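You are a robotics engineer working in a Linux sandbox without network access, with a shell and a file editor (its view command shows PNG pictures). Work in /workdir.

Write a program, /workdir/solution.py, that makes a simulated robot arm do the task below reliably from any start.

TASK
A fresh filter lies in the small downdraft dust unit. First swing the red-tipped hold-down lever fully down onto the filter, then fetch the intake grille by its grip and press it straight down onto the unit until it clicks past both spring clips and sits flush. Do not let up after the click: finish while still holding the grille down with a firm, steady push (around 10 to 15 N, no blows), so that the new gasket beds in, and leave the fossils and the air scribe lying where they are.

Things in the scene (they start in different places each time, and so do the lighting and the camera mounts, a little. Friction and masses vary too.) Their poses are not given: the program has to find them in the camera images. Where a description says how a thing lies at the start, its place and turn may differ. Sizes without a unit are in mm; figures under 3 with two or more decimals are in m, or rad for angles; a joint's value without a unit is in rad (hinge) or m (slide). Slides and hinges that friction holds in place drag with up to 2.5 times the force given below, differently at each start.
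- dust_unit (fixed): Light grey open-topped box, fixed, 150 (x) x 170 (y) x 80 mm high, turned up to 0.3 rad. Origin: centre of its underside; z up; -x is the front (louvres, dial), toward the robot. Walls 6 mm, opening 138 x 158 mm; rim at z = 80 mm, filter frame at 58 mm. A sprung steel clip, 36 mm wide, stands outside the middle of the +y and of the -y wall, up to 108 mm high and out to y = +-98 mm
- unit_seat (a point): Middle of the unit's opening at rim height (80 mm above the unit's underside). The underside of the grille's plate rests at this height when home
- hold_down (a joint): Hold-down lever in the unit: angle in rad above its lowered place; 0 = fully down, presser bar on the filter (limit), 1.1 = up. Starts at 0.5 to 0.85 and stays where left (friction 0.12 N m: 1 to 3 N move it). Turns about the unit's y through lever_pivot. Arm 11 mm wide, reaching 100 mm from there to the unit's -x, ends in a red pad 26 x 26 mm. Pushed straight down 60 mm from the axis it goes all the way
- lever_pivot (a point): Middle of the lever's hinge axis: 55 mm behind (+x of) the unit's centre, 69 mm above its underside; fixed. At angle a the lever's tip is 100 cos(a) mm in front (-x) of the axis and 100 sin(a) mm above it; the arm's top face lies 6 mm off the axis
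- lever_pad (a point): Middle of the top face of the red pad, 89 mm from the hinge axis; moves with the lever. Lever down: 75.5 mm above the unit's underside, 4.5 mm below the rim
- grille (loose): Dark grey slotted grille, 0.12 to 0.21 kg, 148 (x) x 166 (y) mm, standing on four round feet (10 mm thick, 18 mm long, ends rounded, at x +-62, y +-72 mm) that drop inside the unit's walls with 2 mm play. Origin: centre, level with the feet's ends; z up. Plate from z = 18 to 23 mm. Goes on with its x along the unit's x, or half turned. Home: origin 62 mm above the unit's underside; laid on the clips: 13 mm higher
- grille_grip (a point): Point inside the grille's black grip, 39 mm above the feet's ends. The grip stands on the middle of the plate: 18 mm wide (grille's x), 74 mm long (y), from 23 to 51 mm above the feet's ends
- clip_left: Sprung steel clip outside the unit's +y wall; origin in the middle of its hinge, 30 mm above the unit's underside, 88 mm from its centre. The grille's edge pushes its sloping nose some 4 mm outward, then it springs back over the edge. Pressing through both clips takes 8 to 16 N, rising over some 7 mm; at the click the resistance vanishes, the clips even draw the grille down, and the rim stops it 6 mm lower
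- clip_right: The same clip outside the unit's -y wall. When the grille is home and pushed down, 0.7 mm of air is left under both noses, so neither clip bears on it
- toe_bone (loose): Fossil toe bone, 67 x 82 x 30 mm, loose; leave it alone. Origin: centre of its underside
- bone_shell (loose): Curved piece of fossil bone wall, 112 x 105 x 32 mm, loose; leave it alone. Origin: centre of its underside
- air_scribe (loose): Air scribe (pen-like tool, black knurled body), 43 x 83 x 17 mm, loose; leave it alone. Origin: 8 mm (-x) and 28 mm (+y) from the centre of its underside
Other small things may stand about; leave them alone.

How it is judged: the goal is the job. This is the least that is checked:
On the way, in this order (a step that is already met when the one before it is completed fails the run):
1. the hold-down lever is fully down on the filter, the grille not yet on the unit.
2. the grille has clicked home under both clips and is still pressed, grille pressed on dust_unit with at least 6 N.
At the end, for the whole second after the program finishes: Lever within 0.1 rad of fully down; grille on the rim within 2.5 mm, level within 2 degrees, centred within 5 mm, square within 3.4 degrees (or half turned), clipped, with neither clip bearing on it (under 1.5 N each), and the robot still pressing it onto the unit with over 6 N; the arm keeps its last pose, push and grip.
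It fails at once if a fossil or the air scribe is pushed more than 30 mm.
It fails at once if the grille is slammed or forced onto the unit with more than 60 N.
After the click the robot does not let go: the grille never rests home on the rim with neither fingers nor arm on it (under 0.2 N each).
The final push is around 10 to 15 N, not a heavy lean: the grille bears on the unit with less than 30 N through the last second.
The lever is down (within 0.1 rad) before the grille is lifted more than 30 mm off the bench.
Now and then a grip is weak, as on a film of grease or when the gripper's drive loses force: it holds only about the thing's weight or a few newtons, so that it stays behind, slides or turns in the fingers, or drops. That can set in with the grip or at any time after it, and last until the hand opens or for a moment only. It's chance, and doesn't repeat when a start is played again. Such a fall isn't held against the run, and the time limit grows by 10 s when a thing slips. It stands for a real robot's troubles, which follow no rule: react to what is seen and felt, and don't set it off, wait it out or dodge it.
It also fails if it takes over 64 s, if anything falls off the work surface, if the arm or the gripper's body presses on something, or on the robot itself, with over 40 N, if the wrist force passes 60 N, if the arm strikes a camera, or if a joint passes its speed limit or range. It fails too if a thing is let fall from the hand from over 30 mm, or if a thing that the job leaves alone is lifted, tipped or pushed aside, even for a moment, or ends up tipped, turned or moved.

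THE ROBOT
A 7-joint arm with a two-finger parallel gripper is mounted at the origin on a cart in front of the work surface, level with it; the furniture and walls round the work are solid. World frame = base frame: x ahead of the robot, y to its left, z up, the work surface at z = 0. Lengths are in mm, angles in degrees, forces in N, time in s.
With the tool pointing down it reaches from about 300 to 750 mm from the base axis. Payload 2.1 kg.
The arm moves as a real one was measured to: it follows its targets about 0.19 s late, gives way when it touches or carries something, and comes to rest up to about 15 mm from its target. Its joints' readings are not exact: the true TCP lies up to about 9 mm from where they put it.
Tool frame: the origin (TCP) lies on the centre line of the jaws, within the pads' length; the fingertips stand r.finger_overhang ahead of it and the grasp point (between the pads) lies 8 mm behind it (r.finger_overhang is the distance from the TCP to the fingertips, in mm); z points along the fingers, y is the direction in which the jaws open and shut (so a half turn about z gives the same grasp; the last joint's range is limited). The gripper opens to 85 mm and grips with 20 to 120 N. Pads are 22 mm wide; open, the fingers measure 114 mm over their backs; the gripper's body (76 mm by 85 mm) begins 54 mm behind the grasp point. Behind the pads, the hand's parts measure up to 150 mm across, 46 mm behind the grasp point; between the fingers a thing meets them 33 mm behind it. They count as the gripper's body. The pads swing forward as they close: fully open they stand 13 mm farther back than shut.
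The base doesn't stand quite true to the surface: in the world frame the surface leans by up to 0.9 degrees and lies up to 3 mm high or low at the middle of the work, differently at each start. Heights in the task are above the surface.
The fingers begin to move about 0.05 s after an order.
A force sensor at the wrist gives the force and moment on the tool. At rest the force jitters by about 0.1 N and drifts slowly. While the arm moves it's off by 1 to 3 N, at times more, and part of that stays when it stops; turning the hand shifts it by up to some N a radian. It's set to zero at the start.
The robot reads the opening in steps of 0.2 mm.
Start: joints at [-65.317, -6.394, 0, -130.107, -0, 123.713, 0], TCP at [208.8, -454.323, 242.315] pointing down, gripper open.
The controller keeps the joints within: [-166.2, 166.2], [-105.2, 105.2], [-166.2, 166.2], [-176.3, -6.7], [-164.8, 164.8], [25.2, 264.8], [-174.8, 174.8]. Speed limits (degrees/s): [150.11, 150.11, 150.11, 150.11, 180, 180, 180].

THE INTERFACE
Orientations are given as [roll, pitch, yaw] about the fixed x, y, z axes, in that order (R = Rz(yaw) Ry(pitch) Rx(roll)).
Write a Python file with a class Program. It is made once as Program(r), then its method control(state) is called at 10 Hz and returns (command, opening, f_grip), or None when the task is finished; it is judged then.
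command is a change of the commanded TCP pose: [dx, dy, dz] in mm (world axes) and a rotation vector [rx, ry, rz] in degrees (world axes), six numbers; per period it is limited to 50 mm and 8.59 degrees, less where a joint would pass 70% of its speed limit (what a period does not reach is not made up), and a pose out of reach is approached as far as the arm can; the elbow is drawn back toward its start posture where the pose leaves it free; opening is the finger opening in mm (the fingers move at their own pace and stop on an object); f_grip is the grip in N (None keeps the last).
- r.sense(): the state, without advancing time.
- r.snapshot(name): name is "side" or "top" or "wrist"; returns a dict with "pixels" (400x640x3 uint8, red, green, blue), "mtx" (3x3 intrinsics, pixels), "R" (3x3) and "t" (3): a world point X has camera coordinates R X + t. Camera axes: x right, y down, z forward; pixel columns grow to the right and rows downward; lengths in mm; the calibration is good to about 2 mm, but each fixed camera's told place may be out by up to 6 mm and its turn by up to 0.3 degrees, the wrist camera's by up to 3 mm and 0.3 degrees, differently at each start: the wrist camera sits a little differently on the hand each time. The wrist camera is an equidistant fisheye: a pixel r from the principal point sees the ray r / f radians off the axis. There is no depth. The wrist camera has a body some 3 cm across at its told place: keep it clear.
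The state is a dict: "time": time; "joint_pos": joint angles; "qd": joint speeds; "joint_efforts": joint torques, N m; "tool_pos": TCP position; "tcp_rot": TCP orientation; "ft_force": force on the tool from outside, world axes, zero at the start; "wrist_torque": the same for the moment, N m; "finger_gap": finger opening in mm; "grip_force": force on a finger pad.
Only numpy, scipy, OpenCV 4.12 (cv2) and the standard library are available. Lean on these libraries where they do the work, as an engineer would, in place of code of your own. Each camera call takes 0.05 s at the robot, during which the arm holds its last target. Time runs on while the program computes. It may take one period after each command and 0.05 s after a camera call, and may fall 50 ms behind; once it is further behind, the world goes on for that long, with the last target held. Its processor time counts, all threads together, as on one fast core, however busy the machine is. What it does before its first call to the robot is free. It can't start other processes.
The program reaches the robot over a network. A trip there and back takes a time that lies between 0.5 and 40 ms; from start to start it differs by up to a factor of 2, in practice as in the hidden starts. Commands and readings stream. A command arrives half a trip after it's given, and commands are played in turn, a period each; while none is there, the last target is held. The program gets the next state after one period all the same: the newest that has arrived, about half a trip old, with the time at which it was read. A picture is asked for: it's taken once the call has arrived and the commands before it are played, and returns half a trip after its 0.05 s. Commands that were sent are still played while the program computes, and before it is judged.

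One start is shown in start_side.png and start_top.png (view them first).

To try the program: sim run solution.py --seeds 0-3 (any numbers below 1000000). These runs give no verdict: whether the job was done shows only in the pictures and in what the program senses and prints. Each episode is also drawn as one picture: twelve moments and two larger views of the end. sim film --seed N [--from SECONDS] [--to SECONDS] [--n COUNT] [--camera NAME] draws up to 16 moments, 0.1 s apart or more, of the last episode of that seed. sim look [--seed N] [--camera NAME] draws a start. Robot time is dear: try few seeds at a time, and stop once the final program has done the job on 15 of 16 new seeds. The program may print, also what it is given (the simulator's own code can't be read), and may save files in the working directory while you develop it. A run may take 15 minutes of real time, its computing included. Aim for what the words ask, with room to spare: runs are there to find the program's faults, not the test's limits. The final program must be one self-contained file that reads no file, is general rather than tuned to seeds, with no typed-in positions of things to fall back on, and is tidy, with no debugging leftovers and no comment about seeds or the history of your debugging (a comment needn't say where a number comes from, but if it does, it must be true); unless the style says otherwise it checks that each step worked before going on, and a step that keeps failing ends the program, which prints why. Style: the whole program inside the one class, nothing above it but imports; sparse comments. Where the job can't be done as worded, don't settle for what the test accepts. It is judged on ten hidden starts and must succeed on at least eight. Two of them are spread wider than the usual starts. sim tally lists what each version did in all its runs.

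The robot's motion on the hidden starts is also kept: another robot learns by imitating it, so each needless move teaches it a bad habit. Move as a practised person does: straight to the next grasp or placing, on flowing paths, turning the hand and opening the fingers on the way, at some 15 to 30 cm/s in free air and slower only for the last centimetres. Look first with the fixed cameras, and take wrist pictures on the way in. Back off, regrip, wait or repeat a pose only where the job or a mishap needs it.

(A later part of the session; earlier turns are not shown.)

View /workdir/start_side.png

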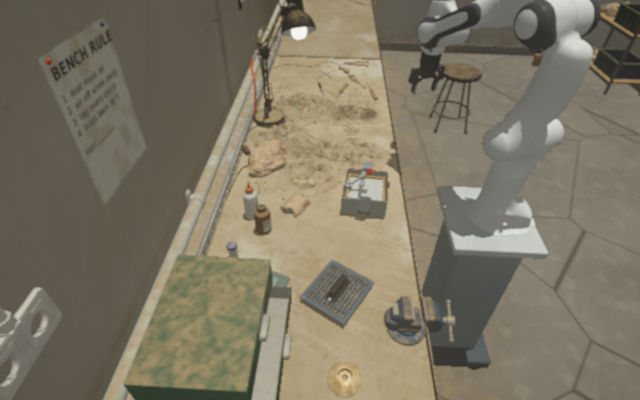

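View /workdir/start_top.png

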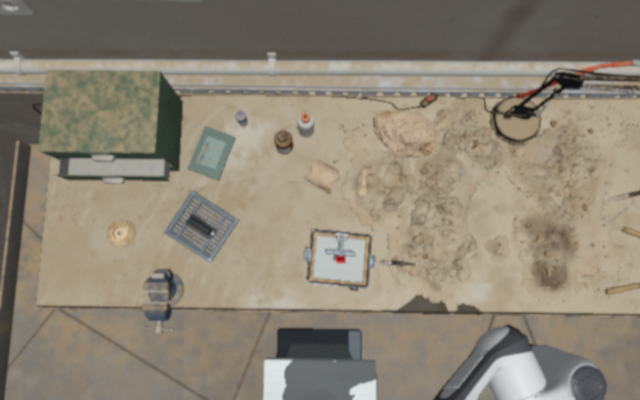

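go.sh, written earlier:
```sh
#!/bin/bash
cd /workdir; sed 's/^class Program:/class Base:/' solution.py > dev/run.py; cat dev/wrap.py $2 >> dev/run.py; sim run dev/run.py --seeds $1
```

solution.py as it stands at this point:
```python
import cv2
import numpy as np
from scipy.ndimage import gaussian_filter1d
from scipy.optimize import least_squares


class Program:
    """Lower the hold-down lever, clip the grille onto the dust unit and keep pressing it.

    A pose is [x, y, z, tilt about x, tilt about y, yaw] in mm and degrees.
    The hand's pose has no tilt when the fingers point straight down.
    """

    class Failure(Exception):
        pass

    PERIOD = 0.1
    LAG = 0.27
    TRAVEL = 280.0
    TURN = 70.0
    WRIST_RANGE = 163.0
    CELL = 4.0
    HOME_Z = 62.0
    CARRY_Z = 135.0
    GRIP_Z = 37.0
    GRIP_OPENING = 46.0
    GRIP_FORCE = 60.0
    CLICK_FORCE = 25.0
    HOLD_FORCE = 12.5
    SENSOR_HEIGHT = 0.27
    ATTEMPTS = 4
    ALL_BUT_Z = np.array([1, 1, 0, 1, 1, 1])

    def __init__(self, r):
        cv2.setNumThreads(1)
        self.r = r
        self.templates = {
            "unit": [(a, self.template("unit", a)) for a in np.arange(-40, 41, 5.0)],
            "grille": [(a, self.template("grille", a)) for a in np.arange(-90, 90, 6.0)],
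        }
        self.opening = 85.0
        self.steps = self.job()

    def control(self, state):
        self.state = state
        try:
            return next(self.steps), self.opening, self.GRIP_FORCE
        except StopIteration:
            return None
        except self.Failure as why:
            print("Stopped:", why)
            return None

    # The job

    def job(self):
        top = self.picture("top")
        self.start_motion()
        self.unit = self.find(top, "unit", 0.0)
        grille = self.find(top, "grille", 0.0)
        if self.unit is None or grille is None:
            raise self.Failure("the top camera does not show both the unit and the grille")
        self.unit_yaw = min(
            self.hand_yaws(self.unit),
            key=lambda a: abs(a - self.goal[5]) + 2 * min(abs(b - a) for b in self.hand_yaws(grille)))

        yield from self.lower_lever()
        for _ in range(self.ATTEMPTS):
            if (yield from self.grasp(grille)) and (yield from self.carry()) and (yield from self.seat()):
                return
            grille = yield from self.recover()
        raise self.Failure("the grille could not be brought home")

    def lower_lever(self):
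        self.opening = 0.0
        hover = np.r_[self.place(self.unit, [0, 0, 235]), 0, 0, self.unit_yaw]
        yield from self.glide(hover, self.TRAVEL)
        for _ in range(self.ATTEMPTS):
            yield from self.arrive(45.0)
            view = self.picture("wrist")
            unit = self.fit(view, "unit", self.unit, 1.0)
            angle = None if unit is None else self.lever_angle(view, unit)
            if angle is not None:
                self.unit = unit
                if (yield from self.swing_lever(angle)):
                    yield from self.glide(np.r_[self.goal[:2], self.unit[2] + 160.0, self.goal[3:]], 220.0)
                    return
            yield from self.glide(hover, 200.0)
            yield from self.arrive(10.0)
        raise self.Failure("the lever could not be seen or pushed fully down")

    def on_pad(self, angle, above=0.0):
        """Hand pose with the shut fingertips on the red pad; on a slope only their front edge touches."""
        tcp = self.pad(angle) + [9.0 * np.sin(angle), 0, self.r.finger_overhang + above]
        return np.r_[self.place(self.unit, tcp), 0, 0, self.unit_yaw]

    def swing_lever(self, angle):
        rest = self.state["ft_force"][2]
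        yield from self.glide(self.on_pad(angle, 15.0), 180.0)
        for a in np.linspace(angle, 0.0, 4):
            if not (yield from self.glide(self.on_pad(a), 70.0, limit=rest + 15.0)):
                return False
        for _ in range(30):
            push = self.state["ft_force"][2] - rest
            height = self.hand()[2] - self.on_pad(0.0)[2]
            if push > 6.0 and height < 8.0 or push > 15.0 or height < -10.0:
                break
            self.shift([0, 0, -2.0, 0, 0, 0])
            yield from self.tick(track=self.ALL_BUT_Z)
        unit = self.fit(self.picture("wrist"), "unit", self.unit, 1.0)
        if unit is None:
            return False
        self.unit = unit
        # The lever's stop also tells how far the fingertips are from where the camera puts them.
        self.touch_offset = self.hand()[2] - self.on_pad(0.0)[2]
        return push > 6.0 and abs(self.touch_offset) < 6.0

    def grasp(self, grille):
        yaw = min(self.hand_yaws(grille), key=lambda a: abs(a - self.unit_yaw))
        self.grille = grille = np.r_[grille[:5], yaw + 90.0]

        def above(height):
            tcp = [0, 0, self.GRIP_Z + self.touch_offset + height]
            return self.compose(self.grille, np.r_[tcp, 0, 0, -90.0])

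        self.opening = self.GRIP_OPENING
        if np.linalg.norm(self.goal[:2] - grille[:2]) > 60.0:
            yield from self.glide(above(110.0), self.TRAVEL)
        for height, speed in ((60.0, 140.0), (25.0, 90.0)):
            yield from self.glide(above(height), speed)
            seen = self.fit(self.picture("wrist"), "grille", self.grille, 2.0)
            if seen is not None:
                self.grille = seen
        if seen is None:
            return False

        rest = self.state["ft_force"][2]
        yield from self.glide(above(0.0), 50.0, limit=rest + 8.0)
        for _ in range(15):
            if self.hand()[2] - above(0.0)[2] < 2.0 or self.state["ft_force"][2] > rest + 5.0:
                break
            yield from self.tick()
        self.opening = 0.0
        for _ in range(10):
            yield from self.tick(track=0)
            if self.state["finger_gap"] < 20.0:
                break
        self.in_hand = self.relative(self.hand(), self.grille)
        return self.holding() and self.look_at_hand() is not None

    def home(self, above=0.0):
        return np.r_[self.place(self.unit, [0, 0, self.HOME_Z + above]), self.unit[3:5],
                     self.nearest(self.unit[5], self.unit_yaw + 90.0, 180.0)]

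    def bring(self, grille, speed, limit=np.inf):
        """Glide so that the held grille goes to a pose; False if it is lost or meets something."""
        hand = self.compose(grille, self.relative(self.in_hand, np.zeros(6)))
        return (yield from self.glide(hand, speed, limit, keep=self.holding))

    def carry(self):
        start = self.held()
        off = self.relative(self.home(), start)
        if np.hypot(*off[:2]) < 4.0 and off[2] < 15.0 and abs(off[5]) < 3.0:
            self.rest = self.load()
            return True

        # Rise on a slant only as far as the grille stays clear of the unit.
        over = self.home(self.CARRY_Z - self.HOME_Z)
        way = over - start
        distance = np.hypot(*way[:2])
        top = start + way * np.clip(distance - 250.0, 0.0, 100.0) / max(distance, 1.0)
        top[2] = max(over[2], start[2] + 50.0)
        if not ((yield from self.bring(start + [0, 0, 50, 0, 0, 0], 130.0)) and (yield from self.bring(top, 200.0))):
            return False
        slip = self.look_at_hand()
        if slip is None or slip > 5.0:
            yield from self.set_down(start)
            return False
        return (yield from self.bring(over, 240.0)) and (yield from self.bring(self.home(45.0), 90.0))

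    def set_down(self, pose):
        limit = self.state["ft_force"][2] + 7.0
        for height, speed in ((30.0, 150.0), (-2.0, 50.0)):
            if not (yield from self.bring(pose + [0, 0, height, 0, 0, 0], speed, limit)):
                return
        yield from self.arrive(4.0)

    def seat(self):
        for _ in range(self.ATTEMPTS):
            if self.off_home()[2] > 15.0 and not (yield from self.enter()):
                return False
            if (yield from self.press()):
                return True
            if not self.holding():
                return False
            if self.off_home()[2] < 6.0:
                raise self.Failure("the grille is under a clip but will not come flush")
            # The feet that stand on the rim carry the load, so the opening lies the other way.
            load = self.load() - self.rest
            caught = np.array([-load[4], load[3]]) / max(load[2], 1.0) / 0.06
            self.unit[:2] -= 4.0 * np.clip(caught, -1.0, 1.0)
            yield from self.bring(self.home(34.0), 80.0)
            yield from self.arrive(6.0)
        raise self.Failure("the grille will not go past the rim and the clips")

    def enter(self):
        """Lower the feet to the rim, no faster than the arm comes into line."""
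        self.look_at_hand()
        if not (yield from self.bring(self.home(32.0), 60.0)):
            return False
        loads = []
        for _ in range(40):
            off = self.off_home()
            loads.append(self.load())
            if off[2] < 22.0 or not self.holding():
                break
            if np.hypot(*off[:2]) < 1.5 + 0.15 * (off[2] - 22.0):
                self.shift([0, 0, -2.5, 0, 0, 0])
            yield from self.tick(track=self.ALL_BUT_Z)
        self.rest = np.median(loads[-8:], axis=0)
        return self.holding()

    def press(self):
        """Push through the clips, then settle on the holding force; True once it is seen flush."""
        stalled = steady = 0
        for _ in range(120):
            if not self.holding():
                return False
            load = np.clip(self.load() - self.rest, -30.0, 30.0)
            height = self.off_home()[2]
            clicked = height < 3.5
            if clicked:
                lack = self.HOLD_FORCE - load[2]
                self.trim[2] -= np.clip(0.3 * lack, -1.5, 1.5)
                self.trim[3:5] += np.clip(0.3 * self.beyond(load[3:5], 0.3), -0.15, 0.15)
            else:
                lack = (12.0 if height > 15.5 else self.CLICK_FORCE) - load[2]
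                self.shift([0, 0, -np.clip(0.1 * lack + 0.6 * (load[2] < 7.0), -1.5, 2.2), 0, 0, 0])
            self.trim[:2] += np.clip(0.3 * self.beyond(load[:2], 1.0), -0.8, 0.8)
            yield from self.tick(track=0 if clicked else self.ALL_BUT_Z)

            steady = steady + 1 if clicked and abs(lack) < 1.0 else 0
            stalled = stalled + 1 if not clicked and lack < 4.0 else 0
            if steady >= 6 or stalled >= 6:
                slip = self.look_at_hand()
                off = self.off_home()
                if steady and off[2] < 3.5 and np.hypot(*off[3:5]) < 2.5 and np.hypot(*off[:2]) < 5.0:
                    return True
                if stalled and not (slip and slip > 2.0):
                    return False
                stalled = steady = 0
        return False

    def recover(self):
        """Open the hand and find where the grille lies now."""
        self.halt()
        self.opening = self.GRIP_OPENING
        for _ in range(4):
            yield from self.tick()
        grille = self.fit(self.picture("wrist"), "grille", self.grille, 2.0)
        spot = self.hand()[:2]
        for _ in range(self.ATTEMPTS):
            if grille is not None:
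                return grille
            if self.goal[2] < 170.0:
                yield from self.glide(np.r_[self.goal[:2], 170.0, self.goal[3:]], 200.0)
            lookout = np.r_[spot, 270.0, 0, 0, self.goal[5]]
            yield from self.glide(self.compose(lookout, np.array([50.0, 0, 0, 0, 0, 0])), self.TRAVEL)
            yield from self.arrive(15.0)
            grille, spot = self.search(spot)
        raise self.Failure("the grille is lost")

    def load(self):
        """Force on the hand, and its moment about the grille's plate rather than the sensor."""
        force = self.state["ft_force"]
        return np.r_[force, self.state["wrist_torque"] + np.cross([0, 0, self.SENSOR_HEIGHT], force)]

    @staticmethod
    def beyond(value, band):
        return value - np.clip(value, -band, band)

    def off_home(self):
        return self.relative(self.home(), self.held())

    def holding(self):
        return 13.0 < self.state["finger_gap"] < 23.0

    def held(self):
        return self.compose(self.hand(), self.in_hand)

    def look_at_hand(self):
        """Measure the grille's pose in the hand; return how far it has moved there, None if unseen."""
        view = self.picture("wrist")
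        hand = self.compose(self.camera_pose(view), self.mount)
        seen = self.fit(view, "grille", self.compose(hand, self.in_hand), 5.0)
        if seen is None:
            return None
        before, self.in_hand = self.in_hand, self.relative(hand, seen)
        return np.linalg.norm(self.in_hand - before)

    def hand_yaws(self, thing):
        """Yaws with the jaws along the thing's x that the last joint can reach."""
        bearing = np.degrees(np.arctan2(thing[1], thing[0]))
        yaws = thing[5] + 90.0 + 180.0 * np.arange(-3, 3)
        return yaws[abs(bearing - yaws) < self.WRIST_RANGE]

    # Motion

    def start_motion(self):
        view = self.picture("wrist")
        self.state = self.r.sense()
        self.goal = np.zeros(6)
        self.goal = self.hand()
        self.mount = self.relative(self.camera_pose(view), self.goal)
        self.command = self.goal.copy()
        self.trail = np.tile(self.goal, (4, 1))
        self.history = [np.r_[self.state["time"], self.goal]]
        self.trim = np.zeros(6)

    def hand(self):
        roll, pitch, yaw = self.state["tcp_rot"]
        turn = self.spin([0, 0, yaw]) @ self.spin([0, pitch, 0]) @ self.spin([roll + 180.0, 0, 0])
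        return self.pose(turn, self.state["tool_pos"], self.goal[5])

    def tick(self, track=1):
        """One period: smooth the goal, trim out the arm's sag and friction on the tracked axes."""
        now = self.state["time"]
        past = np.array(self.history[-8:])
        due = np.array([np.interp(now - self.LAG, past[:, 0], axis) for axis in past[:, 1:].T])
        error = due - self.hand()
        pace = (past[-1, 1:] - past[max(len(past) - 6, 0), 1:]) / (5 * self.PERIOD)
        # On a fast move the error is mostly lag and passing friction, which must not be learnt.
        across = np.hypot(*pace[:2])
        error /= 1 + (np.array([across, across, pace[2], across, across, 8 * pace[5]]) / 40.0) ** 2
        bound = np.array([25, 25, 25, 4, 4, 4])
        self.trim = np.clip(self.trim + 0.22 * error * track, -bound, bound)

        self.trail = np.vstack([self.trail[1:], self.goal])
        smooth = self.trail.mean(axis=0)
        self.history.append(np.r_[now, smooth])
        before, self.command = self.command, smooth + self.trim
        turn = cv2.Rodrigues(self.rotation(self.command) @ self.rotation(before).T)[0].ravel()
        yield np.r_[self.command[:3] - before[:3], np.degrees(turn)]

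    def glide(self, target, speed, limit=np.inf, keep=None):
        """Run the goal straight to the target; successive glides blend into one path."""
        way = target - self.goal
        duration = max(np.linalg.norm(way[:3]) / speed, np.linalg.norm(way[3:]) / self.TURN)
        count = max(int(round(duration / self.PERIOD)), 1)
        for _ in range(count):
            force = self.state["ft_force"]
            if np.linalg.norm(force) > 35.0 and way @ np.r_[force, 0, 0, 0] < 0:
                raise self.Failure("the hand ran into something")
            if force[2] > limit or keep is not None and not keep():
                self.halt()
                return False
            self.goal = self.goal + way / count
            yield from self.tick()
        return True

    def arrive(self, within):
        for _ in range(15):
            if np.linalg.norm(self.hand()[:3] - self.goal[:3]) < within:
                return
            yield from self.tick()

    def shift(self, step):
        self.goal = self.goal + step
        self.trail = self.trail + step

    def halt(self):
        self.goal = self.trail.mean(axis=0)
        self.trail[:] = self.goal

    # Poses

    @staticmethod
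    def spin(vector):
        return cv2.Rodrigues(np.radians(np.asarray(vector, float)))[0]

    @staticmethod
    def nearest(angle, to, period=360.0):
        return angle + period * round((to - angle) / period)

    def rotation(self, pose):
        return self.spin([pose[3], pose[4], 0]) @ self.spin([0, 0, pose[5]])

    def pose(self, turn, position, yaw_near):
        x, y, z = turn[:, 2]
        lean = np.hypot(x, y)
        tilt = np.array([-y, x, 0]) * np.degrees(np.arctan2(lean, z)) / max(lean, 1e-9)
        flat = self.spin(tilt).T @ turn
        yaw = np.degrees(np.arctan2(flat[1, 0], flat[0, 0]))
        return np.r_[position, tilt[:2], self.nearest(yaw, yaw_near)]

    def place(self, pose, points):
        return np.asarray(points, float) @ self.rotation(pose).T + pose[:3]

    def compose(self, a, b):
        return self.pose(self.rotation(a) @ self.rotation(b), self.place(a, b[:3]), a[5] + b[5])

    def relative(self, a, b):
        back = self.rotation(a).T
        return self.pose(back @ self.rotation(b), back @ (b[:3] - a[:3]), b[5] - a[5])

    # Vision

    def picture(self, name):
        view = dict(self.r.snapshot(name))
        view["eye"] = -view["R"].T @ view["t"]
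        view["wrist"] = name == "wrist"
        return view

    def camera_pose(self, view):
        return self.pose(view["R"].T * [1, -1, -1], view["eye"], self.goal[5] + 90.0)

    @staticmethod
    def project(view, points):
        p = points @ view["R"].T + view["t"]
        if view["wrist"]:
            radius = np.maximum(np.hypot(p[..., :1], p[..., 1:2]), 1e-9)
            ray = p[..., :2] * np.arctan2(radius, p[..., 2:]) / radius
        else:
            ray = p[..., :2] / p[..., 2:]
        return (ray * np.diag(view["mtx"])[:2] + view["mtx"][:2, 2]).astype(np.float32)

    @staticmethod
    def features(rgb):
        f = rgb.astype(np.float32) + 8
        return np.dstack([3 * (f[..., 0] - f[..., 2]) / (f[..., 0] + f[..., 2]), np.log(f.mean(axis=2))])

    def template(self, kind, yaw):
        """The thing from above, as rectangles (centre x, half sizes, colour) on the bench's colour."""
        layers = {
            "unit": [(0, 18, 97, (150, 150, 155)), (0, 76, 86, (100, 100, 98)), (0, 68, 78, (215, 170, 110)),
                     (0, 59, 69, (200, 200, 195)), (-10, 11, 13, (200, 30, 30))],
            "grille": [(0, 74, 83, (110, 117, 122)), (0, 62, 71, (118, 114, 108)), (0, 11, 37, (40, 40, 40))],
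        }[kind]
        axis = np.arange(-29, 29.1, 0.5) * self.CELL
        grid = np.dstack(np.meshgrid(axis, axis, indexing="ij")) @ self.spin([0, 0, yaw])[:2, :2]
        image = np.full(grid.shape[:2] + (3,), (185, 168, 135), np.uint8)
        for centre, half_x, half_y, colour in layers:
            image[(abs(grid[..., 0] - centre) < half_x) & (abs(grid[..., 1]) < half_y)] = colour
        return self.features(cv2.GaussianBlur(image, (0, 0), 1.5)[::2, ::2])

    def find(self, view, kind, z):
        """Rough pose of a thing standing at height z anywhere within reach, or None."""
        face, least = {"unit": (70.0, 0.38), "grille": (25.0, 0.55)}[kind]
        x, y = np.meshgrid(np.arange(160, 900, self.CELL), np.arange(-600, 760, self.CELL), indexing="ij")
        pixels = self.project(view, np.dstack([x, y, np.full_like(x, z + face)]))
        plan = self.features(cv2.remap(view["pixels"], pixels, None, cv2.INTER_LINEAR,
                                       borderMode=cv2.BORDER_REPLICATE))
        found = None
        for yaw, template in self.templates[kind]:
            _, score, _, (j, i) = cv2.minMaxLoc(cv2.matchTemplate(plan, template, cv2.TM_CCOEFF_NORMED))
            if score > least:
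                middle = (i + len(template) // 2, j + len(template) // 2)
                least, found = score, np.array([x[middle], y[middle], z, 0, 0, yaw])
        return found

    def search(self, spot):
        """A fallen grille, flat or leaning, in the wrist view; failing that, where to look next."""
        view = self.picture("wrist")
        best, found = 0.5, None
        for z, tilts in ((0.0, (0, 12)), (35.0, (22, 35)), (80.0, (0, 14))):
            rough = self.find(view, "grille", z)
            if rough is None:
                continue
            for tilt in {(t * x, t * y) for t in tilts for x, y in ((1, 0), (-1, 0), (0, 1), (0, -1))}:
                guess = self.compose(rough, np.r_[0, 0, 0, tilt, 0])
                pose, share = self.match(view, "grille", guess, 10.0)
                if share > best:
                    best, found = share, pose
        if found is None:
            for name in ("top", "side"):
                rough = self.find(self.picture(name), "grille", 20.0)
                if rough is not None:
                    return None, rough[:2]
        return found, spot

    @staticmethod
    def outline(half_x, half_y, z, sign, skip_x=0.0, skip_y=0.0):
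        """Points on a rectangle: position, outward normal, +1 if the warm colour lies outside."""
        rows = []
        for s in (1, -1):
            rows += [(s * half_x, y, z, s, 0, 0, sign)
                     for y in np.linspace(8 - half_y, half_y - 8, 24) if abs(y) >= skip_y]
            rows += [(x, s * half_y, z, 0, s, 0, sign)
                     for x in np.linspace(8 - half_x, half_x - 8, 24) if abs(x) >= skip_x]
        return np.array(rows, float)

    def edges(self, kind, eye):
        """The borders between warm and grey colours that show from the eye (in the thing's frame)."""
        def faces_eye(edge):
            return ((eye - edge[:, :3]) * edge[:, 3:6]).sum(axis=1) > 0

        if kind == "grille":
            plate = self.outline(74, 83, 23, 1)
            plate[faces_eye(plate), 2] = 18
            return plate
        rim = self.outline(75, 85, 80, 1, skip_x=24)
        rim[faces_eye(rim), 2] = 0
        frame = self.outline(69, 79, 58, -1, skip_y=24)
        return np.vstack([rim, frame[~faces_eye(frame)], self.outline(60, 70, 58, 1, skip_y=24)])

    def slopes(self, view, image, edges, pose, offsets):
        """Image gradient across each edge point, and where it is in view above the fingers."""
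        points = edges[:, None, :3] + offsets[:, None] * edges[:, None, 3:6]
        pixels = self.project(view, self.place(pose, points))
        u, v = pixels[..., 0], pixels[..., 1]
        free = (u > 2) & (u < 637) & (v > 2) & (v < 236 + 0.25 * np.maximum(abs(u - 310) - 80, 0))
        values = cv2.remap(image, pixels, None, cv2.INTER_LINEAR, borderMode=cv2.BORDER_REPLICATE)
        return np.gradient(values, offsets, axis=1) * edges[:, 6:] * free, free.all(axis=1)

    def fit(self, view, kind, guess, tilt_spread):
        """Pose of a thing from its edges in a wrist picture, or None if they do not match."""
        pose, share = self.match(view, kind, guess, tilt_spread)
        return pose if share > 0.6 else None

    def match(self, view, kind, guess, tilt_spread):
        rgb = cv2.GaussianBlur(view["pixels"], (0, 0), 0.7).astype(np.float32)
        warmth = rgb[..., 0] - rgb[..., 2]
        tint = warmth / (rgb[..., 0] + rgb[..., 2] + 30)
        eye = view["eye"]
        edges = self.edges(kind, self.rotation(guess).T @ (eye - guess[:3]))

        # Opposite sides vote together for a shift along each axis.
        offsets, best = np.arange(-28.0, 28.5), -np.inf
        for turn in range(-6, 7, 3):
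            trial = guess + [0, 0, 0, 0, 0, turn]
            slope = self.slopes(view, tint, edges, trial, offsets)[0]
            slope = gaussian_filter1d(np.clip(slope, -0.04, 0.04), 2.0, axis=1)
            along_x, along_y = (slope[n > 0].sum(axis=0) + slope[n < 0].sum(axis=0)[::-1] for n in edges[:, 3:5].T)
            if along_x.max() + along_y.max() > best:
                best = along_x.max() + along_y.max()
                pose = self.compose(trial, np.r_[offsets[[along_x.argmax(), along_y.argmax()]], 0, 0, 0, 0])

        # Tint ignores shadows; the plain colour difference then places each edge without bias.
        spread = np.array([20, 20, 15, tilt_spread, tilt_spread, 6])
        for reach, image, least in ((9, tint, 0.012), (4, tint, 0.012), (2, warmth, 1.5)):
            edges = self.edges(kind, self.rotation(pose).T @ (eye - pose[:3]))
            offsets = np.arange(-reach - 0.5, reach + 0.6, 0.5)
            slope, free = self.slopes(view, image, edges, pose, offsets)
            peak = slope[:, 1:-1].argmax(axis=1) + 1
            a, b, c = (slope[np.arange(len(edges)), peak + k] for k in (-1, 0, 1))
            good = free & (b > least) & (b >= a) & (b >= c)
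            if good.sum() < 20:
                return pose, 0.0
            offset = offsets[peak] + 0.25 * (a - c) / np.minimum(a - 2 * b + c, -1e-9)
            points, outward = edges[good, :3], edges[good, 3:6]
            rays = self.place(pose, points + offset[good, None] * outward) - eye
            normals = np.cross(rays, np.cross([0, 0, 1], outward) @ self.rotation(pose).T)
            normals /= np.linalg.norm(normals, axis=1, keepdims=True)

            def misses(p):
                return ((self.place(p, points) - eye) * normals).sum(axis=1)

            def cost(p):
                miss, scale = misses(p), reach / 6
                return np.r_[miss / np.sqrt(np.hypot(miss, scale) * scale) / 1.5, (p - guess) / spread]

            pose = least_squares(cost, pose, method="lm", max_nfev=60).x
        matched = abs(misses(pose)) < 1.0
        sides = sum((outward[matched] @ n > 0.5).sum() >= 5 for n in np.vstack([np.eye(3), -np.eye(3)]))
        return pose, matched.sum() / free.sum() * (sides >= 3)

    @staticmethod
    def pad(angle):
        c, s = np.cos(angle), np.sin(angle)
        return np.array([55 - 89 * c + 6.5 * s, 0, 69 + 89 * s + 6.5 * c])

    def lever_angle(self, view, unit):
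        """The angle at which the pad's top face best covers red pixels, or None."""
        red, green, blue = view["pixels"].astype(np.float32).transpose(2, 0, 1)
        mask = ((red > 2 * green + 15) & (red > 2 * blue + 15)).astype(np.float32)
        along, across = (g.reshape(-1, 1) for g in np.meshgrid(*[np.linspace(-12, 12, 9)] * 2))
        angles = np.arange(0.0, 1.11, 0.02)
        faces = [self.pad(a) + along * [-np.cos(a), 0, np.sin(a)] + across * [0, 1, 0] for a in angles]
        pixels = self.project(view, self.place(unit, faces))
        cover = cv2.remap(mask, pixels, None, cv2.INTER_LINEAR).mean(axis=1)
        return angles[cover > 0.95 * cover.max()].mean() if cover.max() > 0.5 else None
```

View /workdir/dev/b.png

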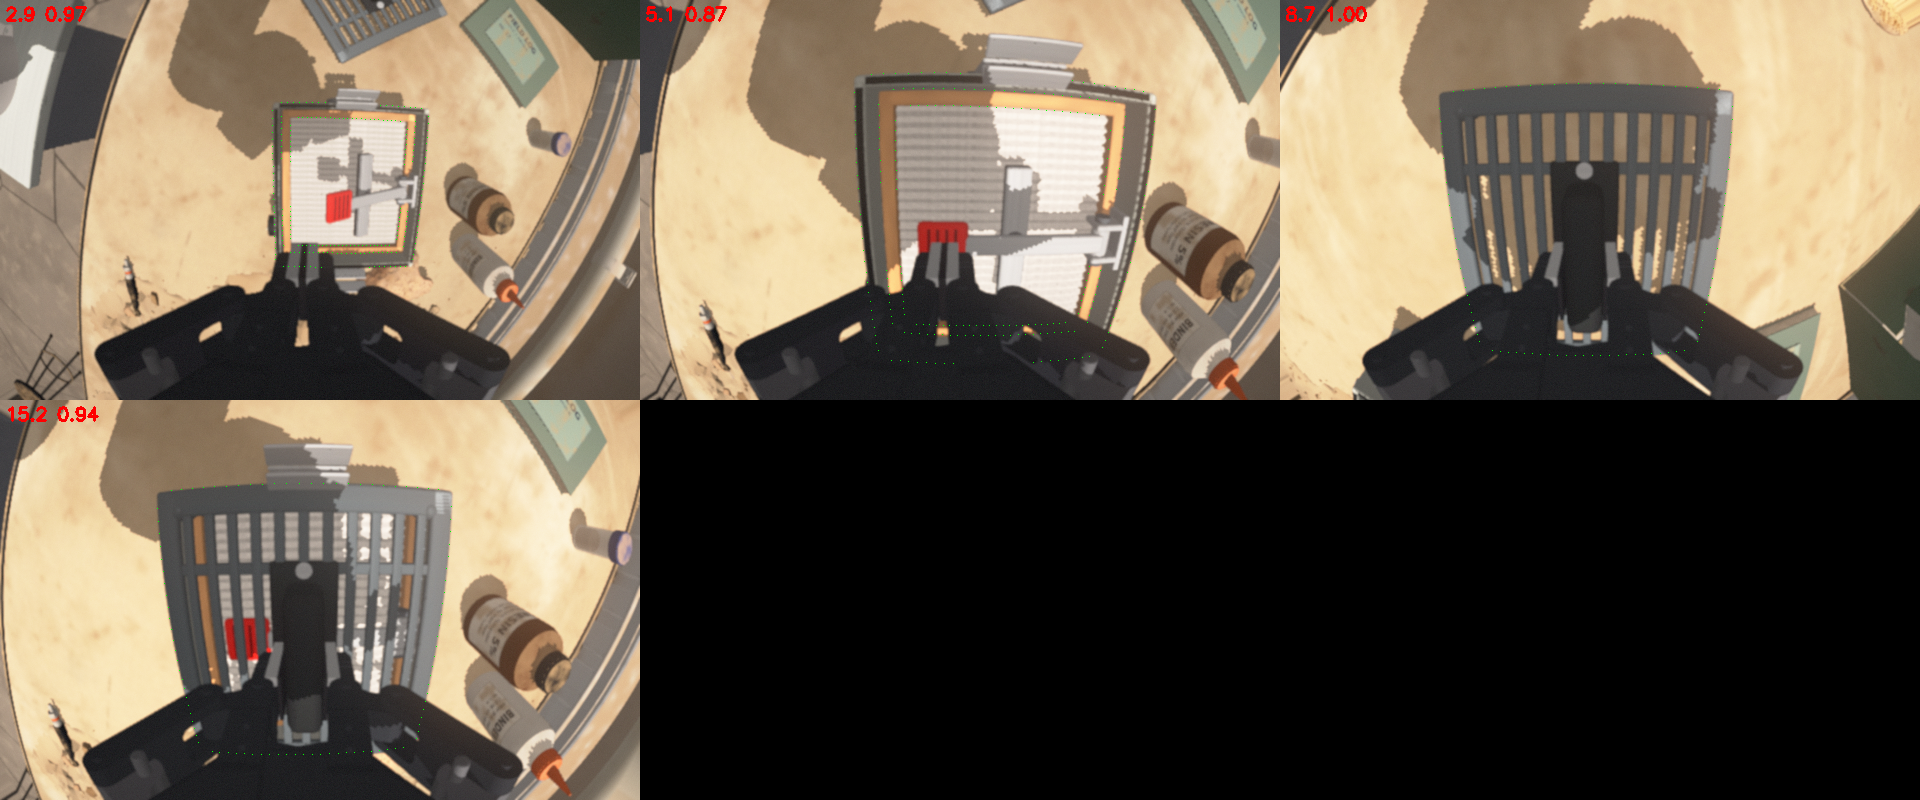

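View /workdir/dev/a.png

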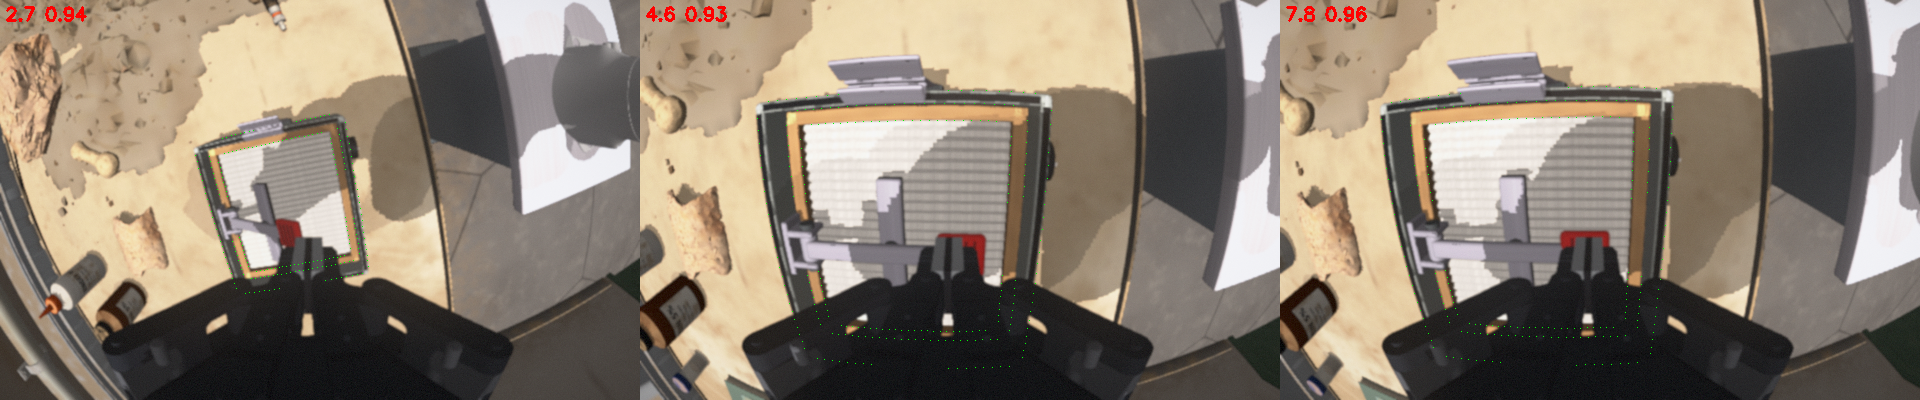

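```bash
cd /workdir; cat > dev/fr.py <<'E'
import pickle,glob,sys,numpy as np,cv2
sys.path.insert(0,'.'); from solution import Program
P=Program(None); np.set_printoptions(precision=2,suppress=True,linewidth=200)
def jac(q,tcp):
    R=np.eye(3);p=np.zeros(3);Z=[];O=[]
    for (a,d,al),t in zip([(0,333,0),(0,0,-90),(0,316,90),(82.5,0,90),(-82.5,384,-90),(0,0,90),(88,0,90)],q):
        p=p+R@[a,0,0]; R=R@P.spin([al,0,0])@P.spin([0,0,t]); p=p+R@[0,0,d]; Z.append(R[:,2]);O.append(p)
    Z=np.array(Z); return np.vstack([np.radians(np.cross(Z,tcp-np.array(O))).T,Z.T]), R.T@(tcp-p)
W=np.array([1,1,1,4,4,4.])
for eps in(0.5,2):
 for f in sorted(glob.glob('data/r_*')):
    log,_=pickle.load(open(f,'rb')); T=np.array([l['st']['time'] for l in log]); C=np.array([l['cmd'] for l in log])
    A=[];B=[];sg=np.zeros(7);prev=None
    for i,l in enumerate(log):
        s=l['st']; q=s['joint_pos']
        if prev is not None: sg=sg+(np.sign(q-prev)-sg)*(1-np.exp(-abs(q-prev)/(eps*.1)))
        prev=q
        if i<8 or 'press' in l['ph'] or l['ph']=='' or np.linalg.norm(s['ft_force'])>3 or 'swing' in l['ph'] and l['hand'][2]<150: continue
        J,o=jac(q,s['tool_pos']); at=lambda d:np.array([np.interp(T[i]-d,T,c) for c in C.T])
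        e=at(.25)-l['hand']; v=at(.2)-at(.3); acc=at(.1)-2*at(.25)+at(.4)
        A.append(np.c_[J*sg,v,acc,np.array([0,0,1,0,0,0])*(l['ph'][:4] in('carr','seat'))]*W[:,None]);B.append(e*W)
    A=np.vstack(A);B=np.hstack(B);x=np.linalg.lstsq(A,B,rcond=None)[0]
    x0=np.linalg.lstsq(A[:,7:],B,rcond=None)[0]
    print(x,(B-A[:,7:]@x0).reshape(-1,6).std(0)/W,(B-A@x).reshape(-1,6).std(0)/W)
print(o)
E
python3 dev/fr.py
```

```text
[-0.36  0.23 -0.32  0.24  0.38  0.95  0.2   0.65 -0.26  5.86] [6.96 3.53 3.13 0.64 0.82 0.47] [4.35 3.   2.93 0.56 0.51 0.33]
[-0.37  0.29 -0.34  0.26  0.66  1.01  0.54  0.67 -0.28  5.6 ] [6.21 4.1  3.69 0.54 0.73 0.77] [3.57 2.43 2.77 0.43 0.49 0.35]
[-0.36  0.23 -0.35  0.37  0.52  0.98  0.32  0.71 -0.22  6.26] [7.02 4.76 3.35 0.76 0.74 0.54] [4.25 3.26 2.83 0.56 0.55 0.4 ]
[-0.4   0.28 -0.59  0.1   0.24  0.89  0.4   0.64 -0.3   0.  ] [4.42 2.39 2.7  0.56 0.59 0.57] [2.31 1.98 2.54 0.5  0.33 0.48]
[-0.43  0.25 -0.36  0.31  0.46  1.11  0.24  0.67 -0.24  6.41] [6.88 4.31 3.36 0.64 0.84 0.52] [4.2  2.97 2.7  0.56 0.43 0.35]
[-0.37  0.24 -0.34  0.24  0.36  0.94  0.16  0.66 -0.25  6.05] [6.96 3.53 3.13 0.64 0.82 0.47] [4.3  3.02 2.89 0.57 0.53 0.33]
[-0.39  0.29 -0.39  0.27  0.64  1.02  0.51  0.69 -0.31  5.63] [6.21 4.1  3.69 0.54 0.73 0.77] [3.72 2.37 2.66 0.43 0.49 0.39]
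[-0.4   0.24 -0.41  0.39  0.47  1.02  0.24  0.74 -0.25  6.2 ] [7.02 4.76 3.35 0.76 0.74 0.54] [4.09 3.28 2.82 0.58 0.5  0.43]
[-0.33  0.32 -0.53  0.12  0.16  0.94  0.39  0.62 -0.25  0.  ] [4.42 2.39 2.7  0.56 0.59 0.57] [2.53 1.98 2.41 0.54 0.36 0.5 ]
[-0.45  0.24 -0.4   0.31  0.44  1.11  0.19  0.68 -0.27  6.35] [6.88 4.31 3.36 0.64 0.84 0.52] [4.09 3.   2.72 0.57 0.44 0.36]
[ -0.   -0.  269.4]
```

```bash
cd /workdir; cat > dev/ed.py <<'E'
s=open('/workdir/solution.py').read()
def rep(a,b,n=1):
    global s
    assert s.count(a)==n,(a,s.count(a))
    s=s.replace(a,b)
def between(a,b,new):
    global s
    i=s.index(a); j=s.index(b,i); s=s[:i]+new+s[j:]
def save(): open('/workdir/solution.py','w').write(s)
E
python3 - <<'E'
exec(open('dev/ed.py').read())
between("    def fit(self","        rgb = cv2.Gauss",'''    def fit(self, view, kind, guess, pitch_spread):
        """Pose of a thing from its edges in a close wrist picture, or None if they do not match.

        With the far edge behind the fingers, tilt about the thing's y cannot be seen and stays as guessed.
        """
        pose, share = self.match(view, kind, guess, (pitch_spread, 0.03))
        return pose if share > 0.6 else None

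    def match(self, view, kind, guess, tilt_spread):
''')
rep("spread = np.array([20, 20, 15, tilt_spread, tilt_spread, 6])","spread = np.r_[20, 20, 15, tilt_spread, 6]\n        own_axes = np.kron(np.eye(2), self.spin([0, 0, -guess[5]]))")
rep("(p - guess) / spread]","own_axes @ (p - guess) / spread]")
rep('"grille", guess, 10.0)','"grille", guess, (10.0, 10.0))')
rep('''        self.in_hand = self.relative(self.hand(), self.grille)
''','''        self.in_hand = self.relative(self.hand(), self.grille)
        self.in_hand[3] = 0.0  # the flat pads square the grip
''')
rep("if push > 6.0 and height < 8.0 or push > 15.0 or height < -10.0:","if push > 7.0 and height < 10.0 or push > 15.0 or height < -10.0:")
rep("return push > 6.0 and abs(self.touch_offset) < 6.0","return push > 7.0 and -5.0 < self.touch_offset < 9.0")
rep('''        for a in np.linspace(angle, 0.0, 4):
''','''        for a in np.linspace(angle, 0.0, 4):
''')
rep('''                if (yield from self.swing_lever(angle)):
                    yield from self.glide(np.r_[self.goal[:2], self.unit[2] + 160.0, self.goal[3:]], 220.0)
''','''                if (yield from self.swing_lever(angle)):
                    yield from self.glide(np.r_[self.goal[:2], self.unit[2] + 160.0, self.goal[3:]], 220.0)
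                    self.trim = self.free_trim
''')
rep('''        for a in np.linspace(angle, 0.0, 4):
            if not (yield from self.glide(self.on_pad(a), 70.0, limit=rest + 15.0)):
''','''        yield from self.glide(self.on_pad(angle), 70.0)
        self.free_trim = self.trim.copy()
        for share in (0.67, 0.33, 0.0):
            if not (yield from self.glide(self.on_pad(share * angle), 70.0, limit=rest + 15.0)):
''')
between("        # On a fast move","        error /=",'''        # Learn only on slow or falling moves: otherwise the error is lag, or friction about to reverse.
        across = np.hypot(*pace[:2]) + 10 * max(pace[2], 0.0)
''')
rep("bound = np.array([25, 25, 25, 4, 4, 4])","bound = np.array([25, 25, 25, 6, 6, 6])")
between("            height = self.off_home()[2]\n","            else:\n                lack",'''            off = self.off_home()
            height = off[2]
            clicked = height < 4.5 and abs(off[3]) < 1.9
            if clicked:
                lack = self.HOLD_FORCE - load[2]
                self.trim[2] -= np.clip(0.3 * lack, -1.5, 1.5)
                self.trim[3:5] += np.clip(0.7 * self.beyond(load[3:5], 0.2), -0.4, 0.4)
''')
rep("steady = steady + 1 if clicked and abs(lack) < 1.0 else 0","# A load centred well inside the rim means that the grille lies flat on it.\n            flat = abs(load[3:5]).max() < 0.45\n            steady = steady + 1 if clicked and flat and abs(lack) < 1.0 else 0")
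rep("if steady and off[2] < 3.5 and np.hypot(*off[3:5]) < 2.5 and","if steady and off[2] < 3.0 and abs(off[3]) < 1.5 and")
save()
E
dev/go.sh 1 dev/extra.py;  dev/go.sh 3-5 dev/extra.py
```

```text
seed 1: ran (17.69 s, 0.29 s of it while the program computed)
  peaks (forces smoothed over 0.04 s; joint_speed as a share of its limit): {'wrist_N': 22.35, 'joint_speed': 0.23}
  printed:
    /workdir/data/r_1799215637821691334.pkl ['lever 0.6'] lower_lever@0.0 grasp@5.5 carry@8.6 seat@10.9 @15.1
    unit [617.2  60.9  -4.7  -0.6  -0.3  24.3] yaw -65 touch 2.9 inhand [ -4.2  -1.  -38.7   0.    0.9  89.9] q7max 77
    end off [-1.   0.1  0.5  0.2  0.6  0.1] load [-2.26, -1.42, 13.44, 0.02, -0.07, 0.03] rest [ 0.   0.  -1.3  0.   0.  -0. ] tilts g [-0.2 -0.2] end [-0.7  0.4] mingrip 60 shares [0.96, 1.0, 1.0, 1.0, 1.0, 1.0, 1.0, 0.88]
seed 1 drawn, picture: /workdir/pics/film_9_1.png
1 run
seed 3: ran (18.32 s, 0.29 s of it while the program computed)
  peaks (forces smoothed over 0.04 s; joint_speed as a share of its limit): {'wrist_N': 29.49, 'joint_speed': 0.24}
  printed:
    /workdir/data/r_1799215666943607783.pkl ['lever 0.49'] lower_lever@0.0 grasp@4.9 carry@8.5 seat@11.3 @15.8
    unit [519.2 -41.5  -6.7  -0.5  -0.1  11.8] yaw -80 touch 1.2 inhand [ -3.1   1.5 -36.5  -0.    1.1  90. ] q7max 109
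    end off [ 0.4  0.7  0.2  0.1 -0.6  0. ] load [-1.25, -0.98, 12.58, -0.01, 0.26, -0.06] rest [ 0.   0.  -2.1  0.  -0.   0. ] tilts g [-0.7 -0.3] end [-0.2 -0.7] mingrip 60 shares [0.9, 0.96, 1.0, 1.0, 1.0, 1.0, 1.0, 0.85]
seed 4: ran (19.12 s, 0.28 s of it while the program computed)
  peaks (forces smoothed over 0.04 s; joint_speed as a share of its limit): {'wrist_N': 28.5, 'joint_speed': 0.32}
  printed:
    /workdir/data/r_1799215667821649796.pkl ['lever 0.6900000000000001'] lower_lever@0.0 grasp@5.1 carry@8.8 seat@11.7 @16.6
    unit [470.9  21.9  -1.7  -0.2   0.   -5.1] yaw 85 touch 4.7 inhand [ -3.9   1.4 -39.1   0.   -0.2  90. ] q7max 84
    end off [ 0.2  2.4 -0.   0.2  0.1 -0.1] load [-0.86, -1.23, 12.53, -0.18, 0.35, -0.22] rest [ 0.7  0.3 -1.9 -0.1  0.2  0. ] tilts g [-0.3  0.2] end [-0.5 -0. ] mingrip 61 shares [0.88, 0.93, 1.0, 1.0, 1.0, 1.0, 0.88, 0.9]
seed 5: ran (18.07 s, 0.27 s of it while the program computed)
  peaks (forces smoothed over 0.04 s; joint_speed as a share of its limit): {'wrist_N': 23.52, 'joint_speed': 0.27}
  printed:
    /workdir/data/r_1799215667552631249.pkl ['lever 0.49'] lower_lever@0.0 grasp@5.1 carry@8.4 seat@10.8 @15.5
    unit [600.4 -16.9  -7.1   0.4  -0.    1.4] yaw -90 touch 4.2 inhand [ -5.4   2.2 -40.2   0.    0.9  90. ] q7max 93
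    end off [-0.9  0.2  0.2 -0.3  0.   0. ] load [-1.44, -1.11, 12.86, -0.03, 0.26, -0.0] rest [ 0.1  0.2 -1.5 -0.  -0.  -0. ] tilts g [-0.2 -0.4] end [0.1 0. ] mingrip 60 shares [0.97, 0.97, 1.0, 1.0, 1.0, 1.0, 1.0, 0.94]
seed 3 drawn, picture: /workdir/pics/film_12_3.png
seed 4 drawn, picture: /workdir/pics/film_12_4.png
seed 5 drawn, picture: /workdir/pics/film_12_5.png
3 run
```

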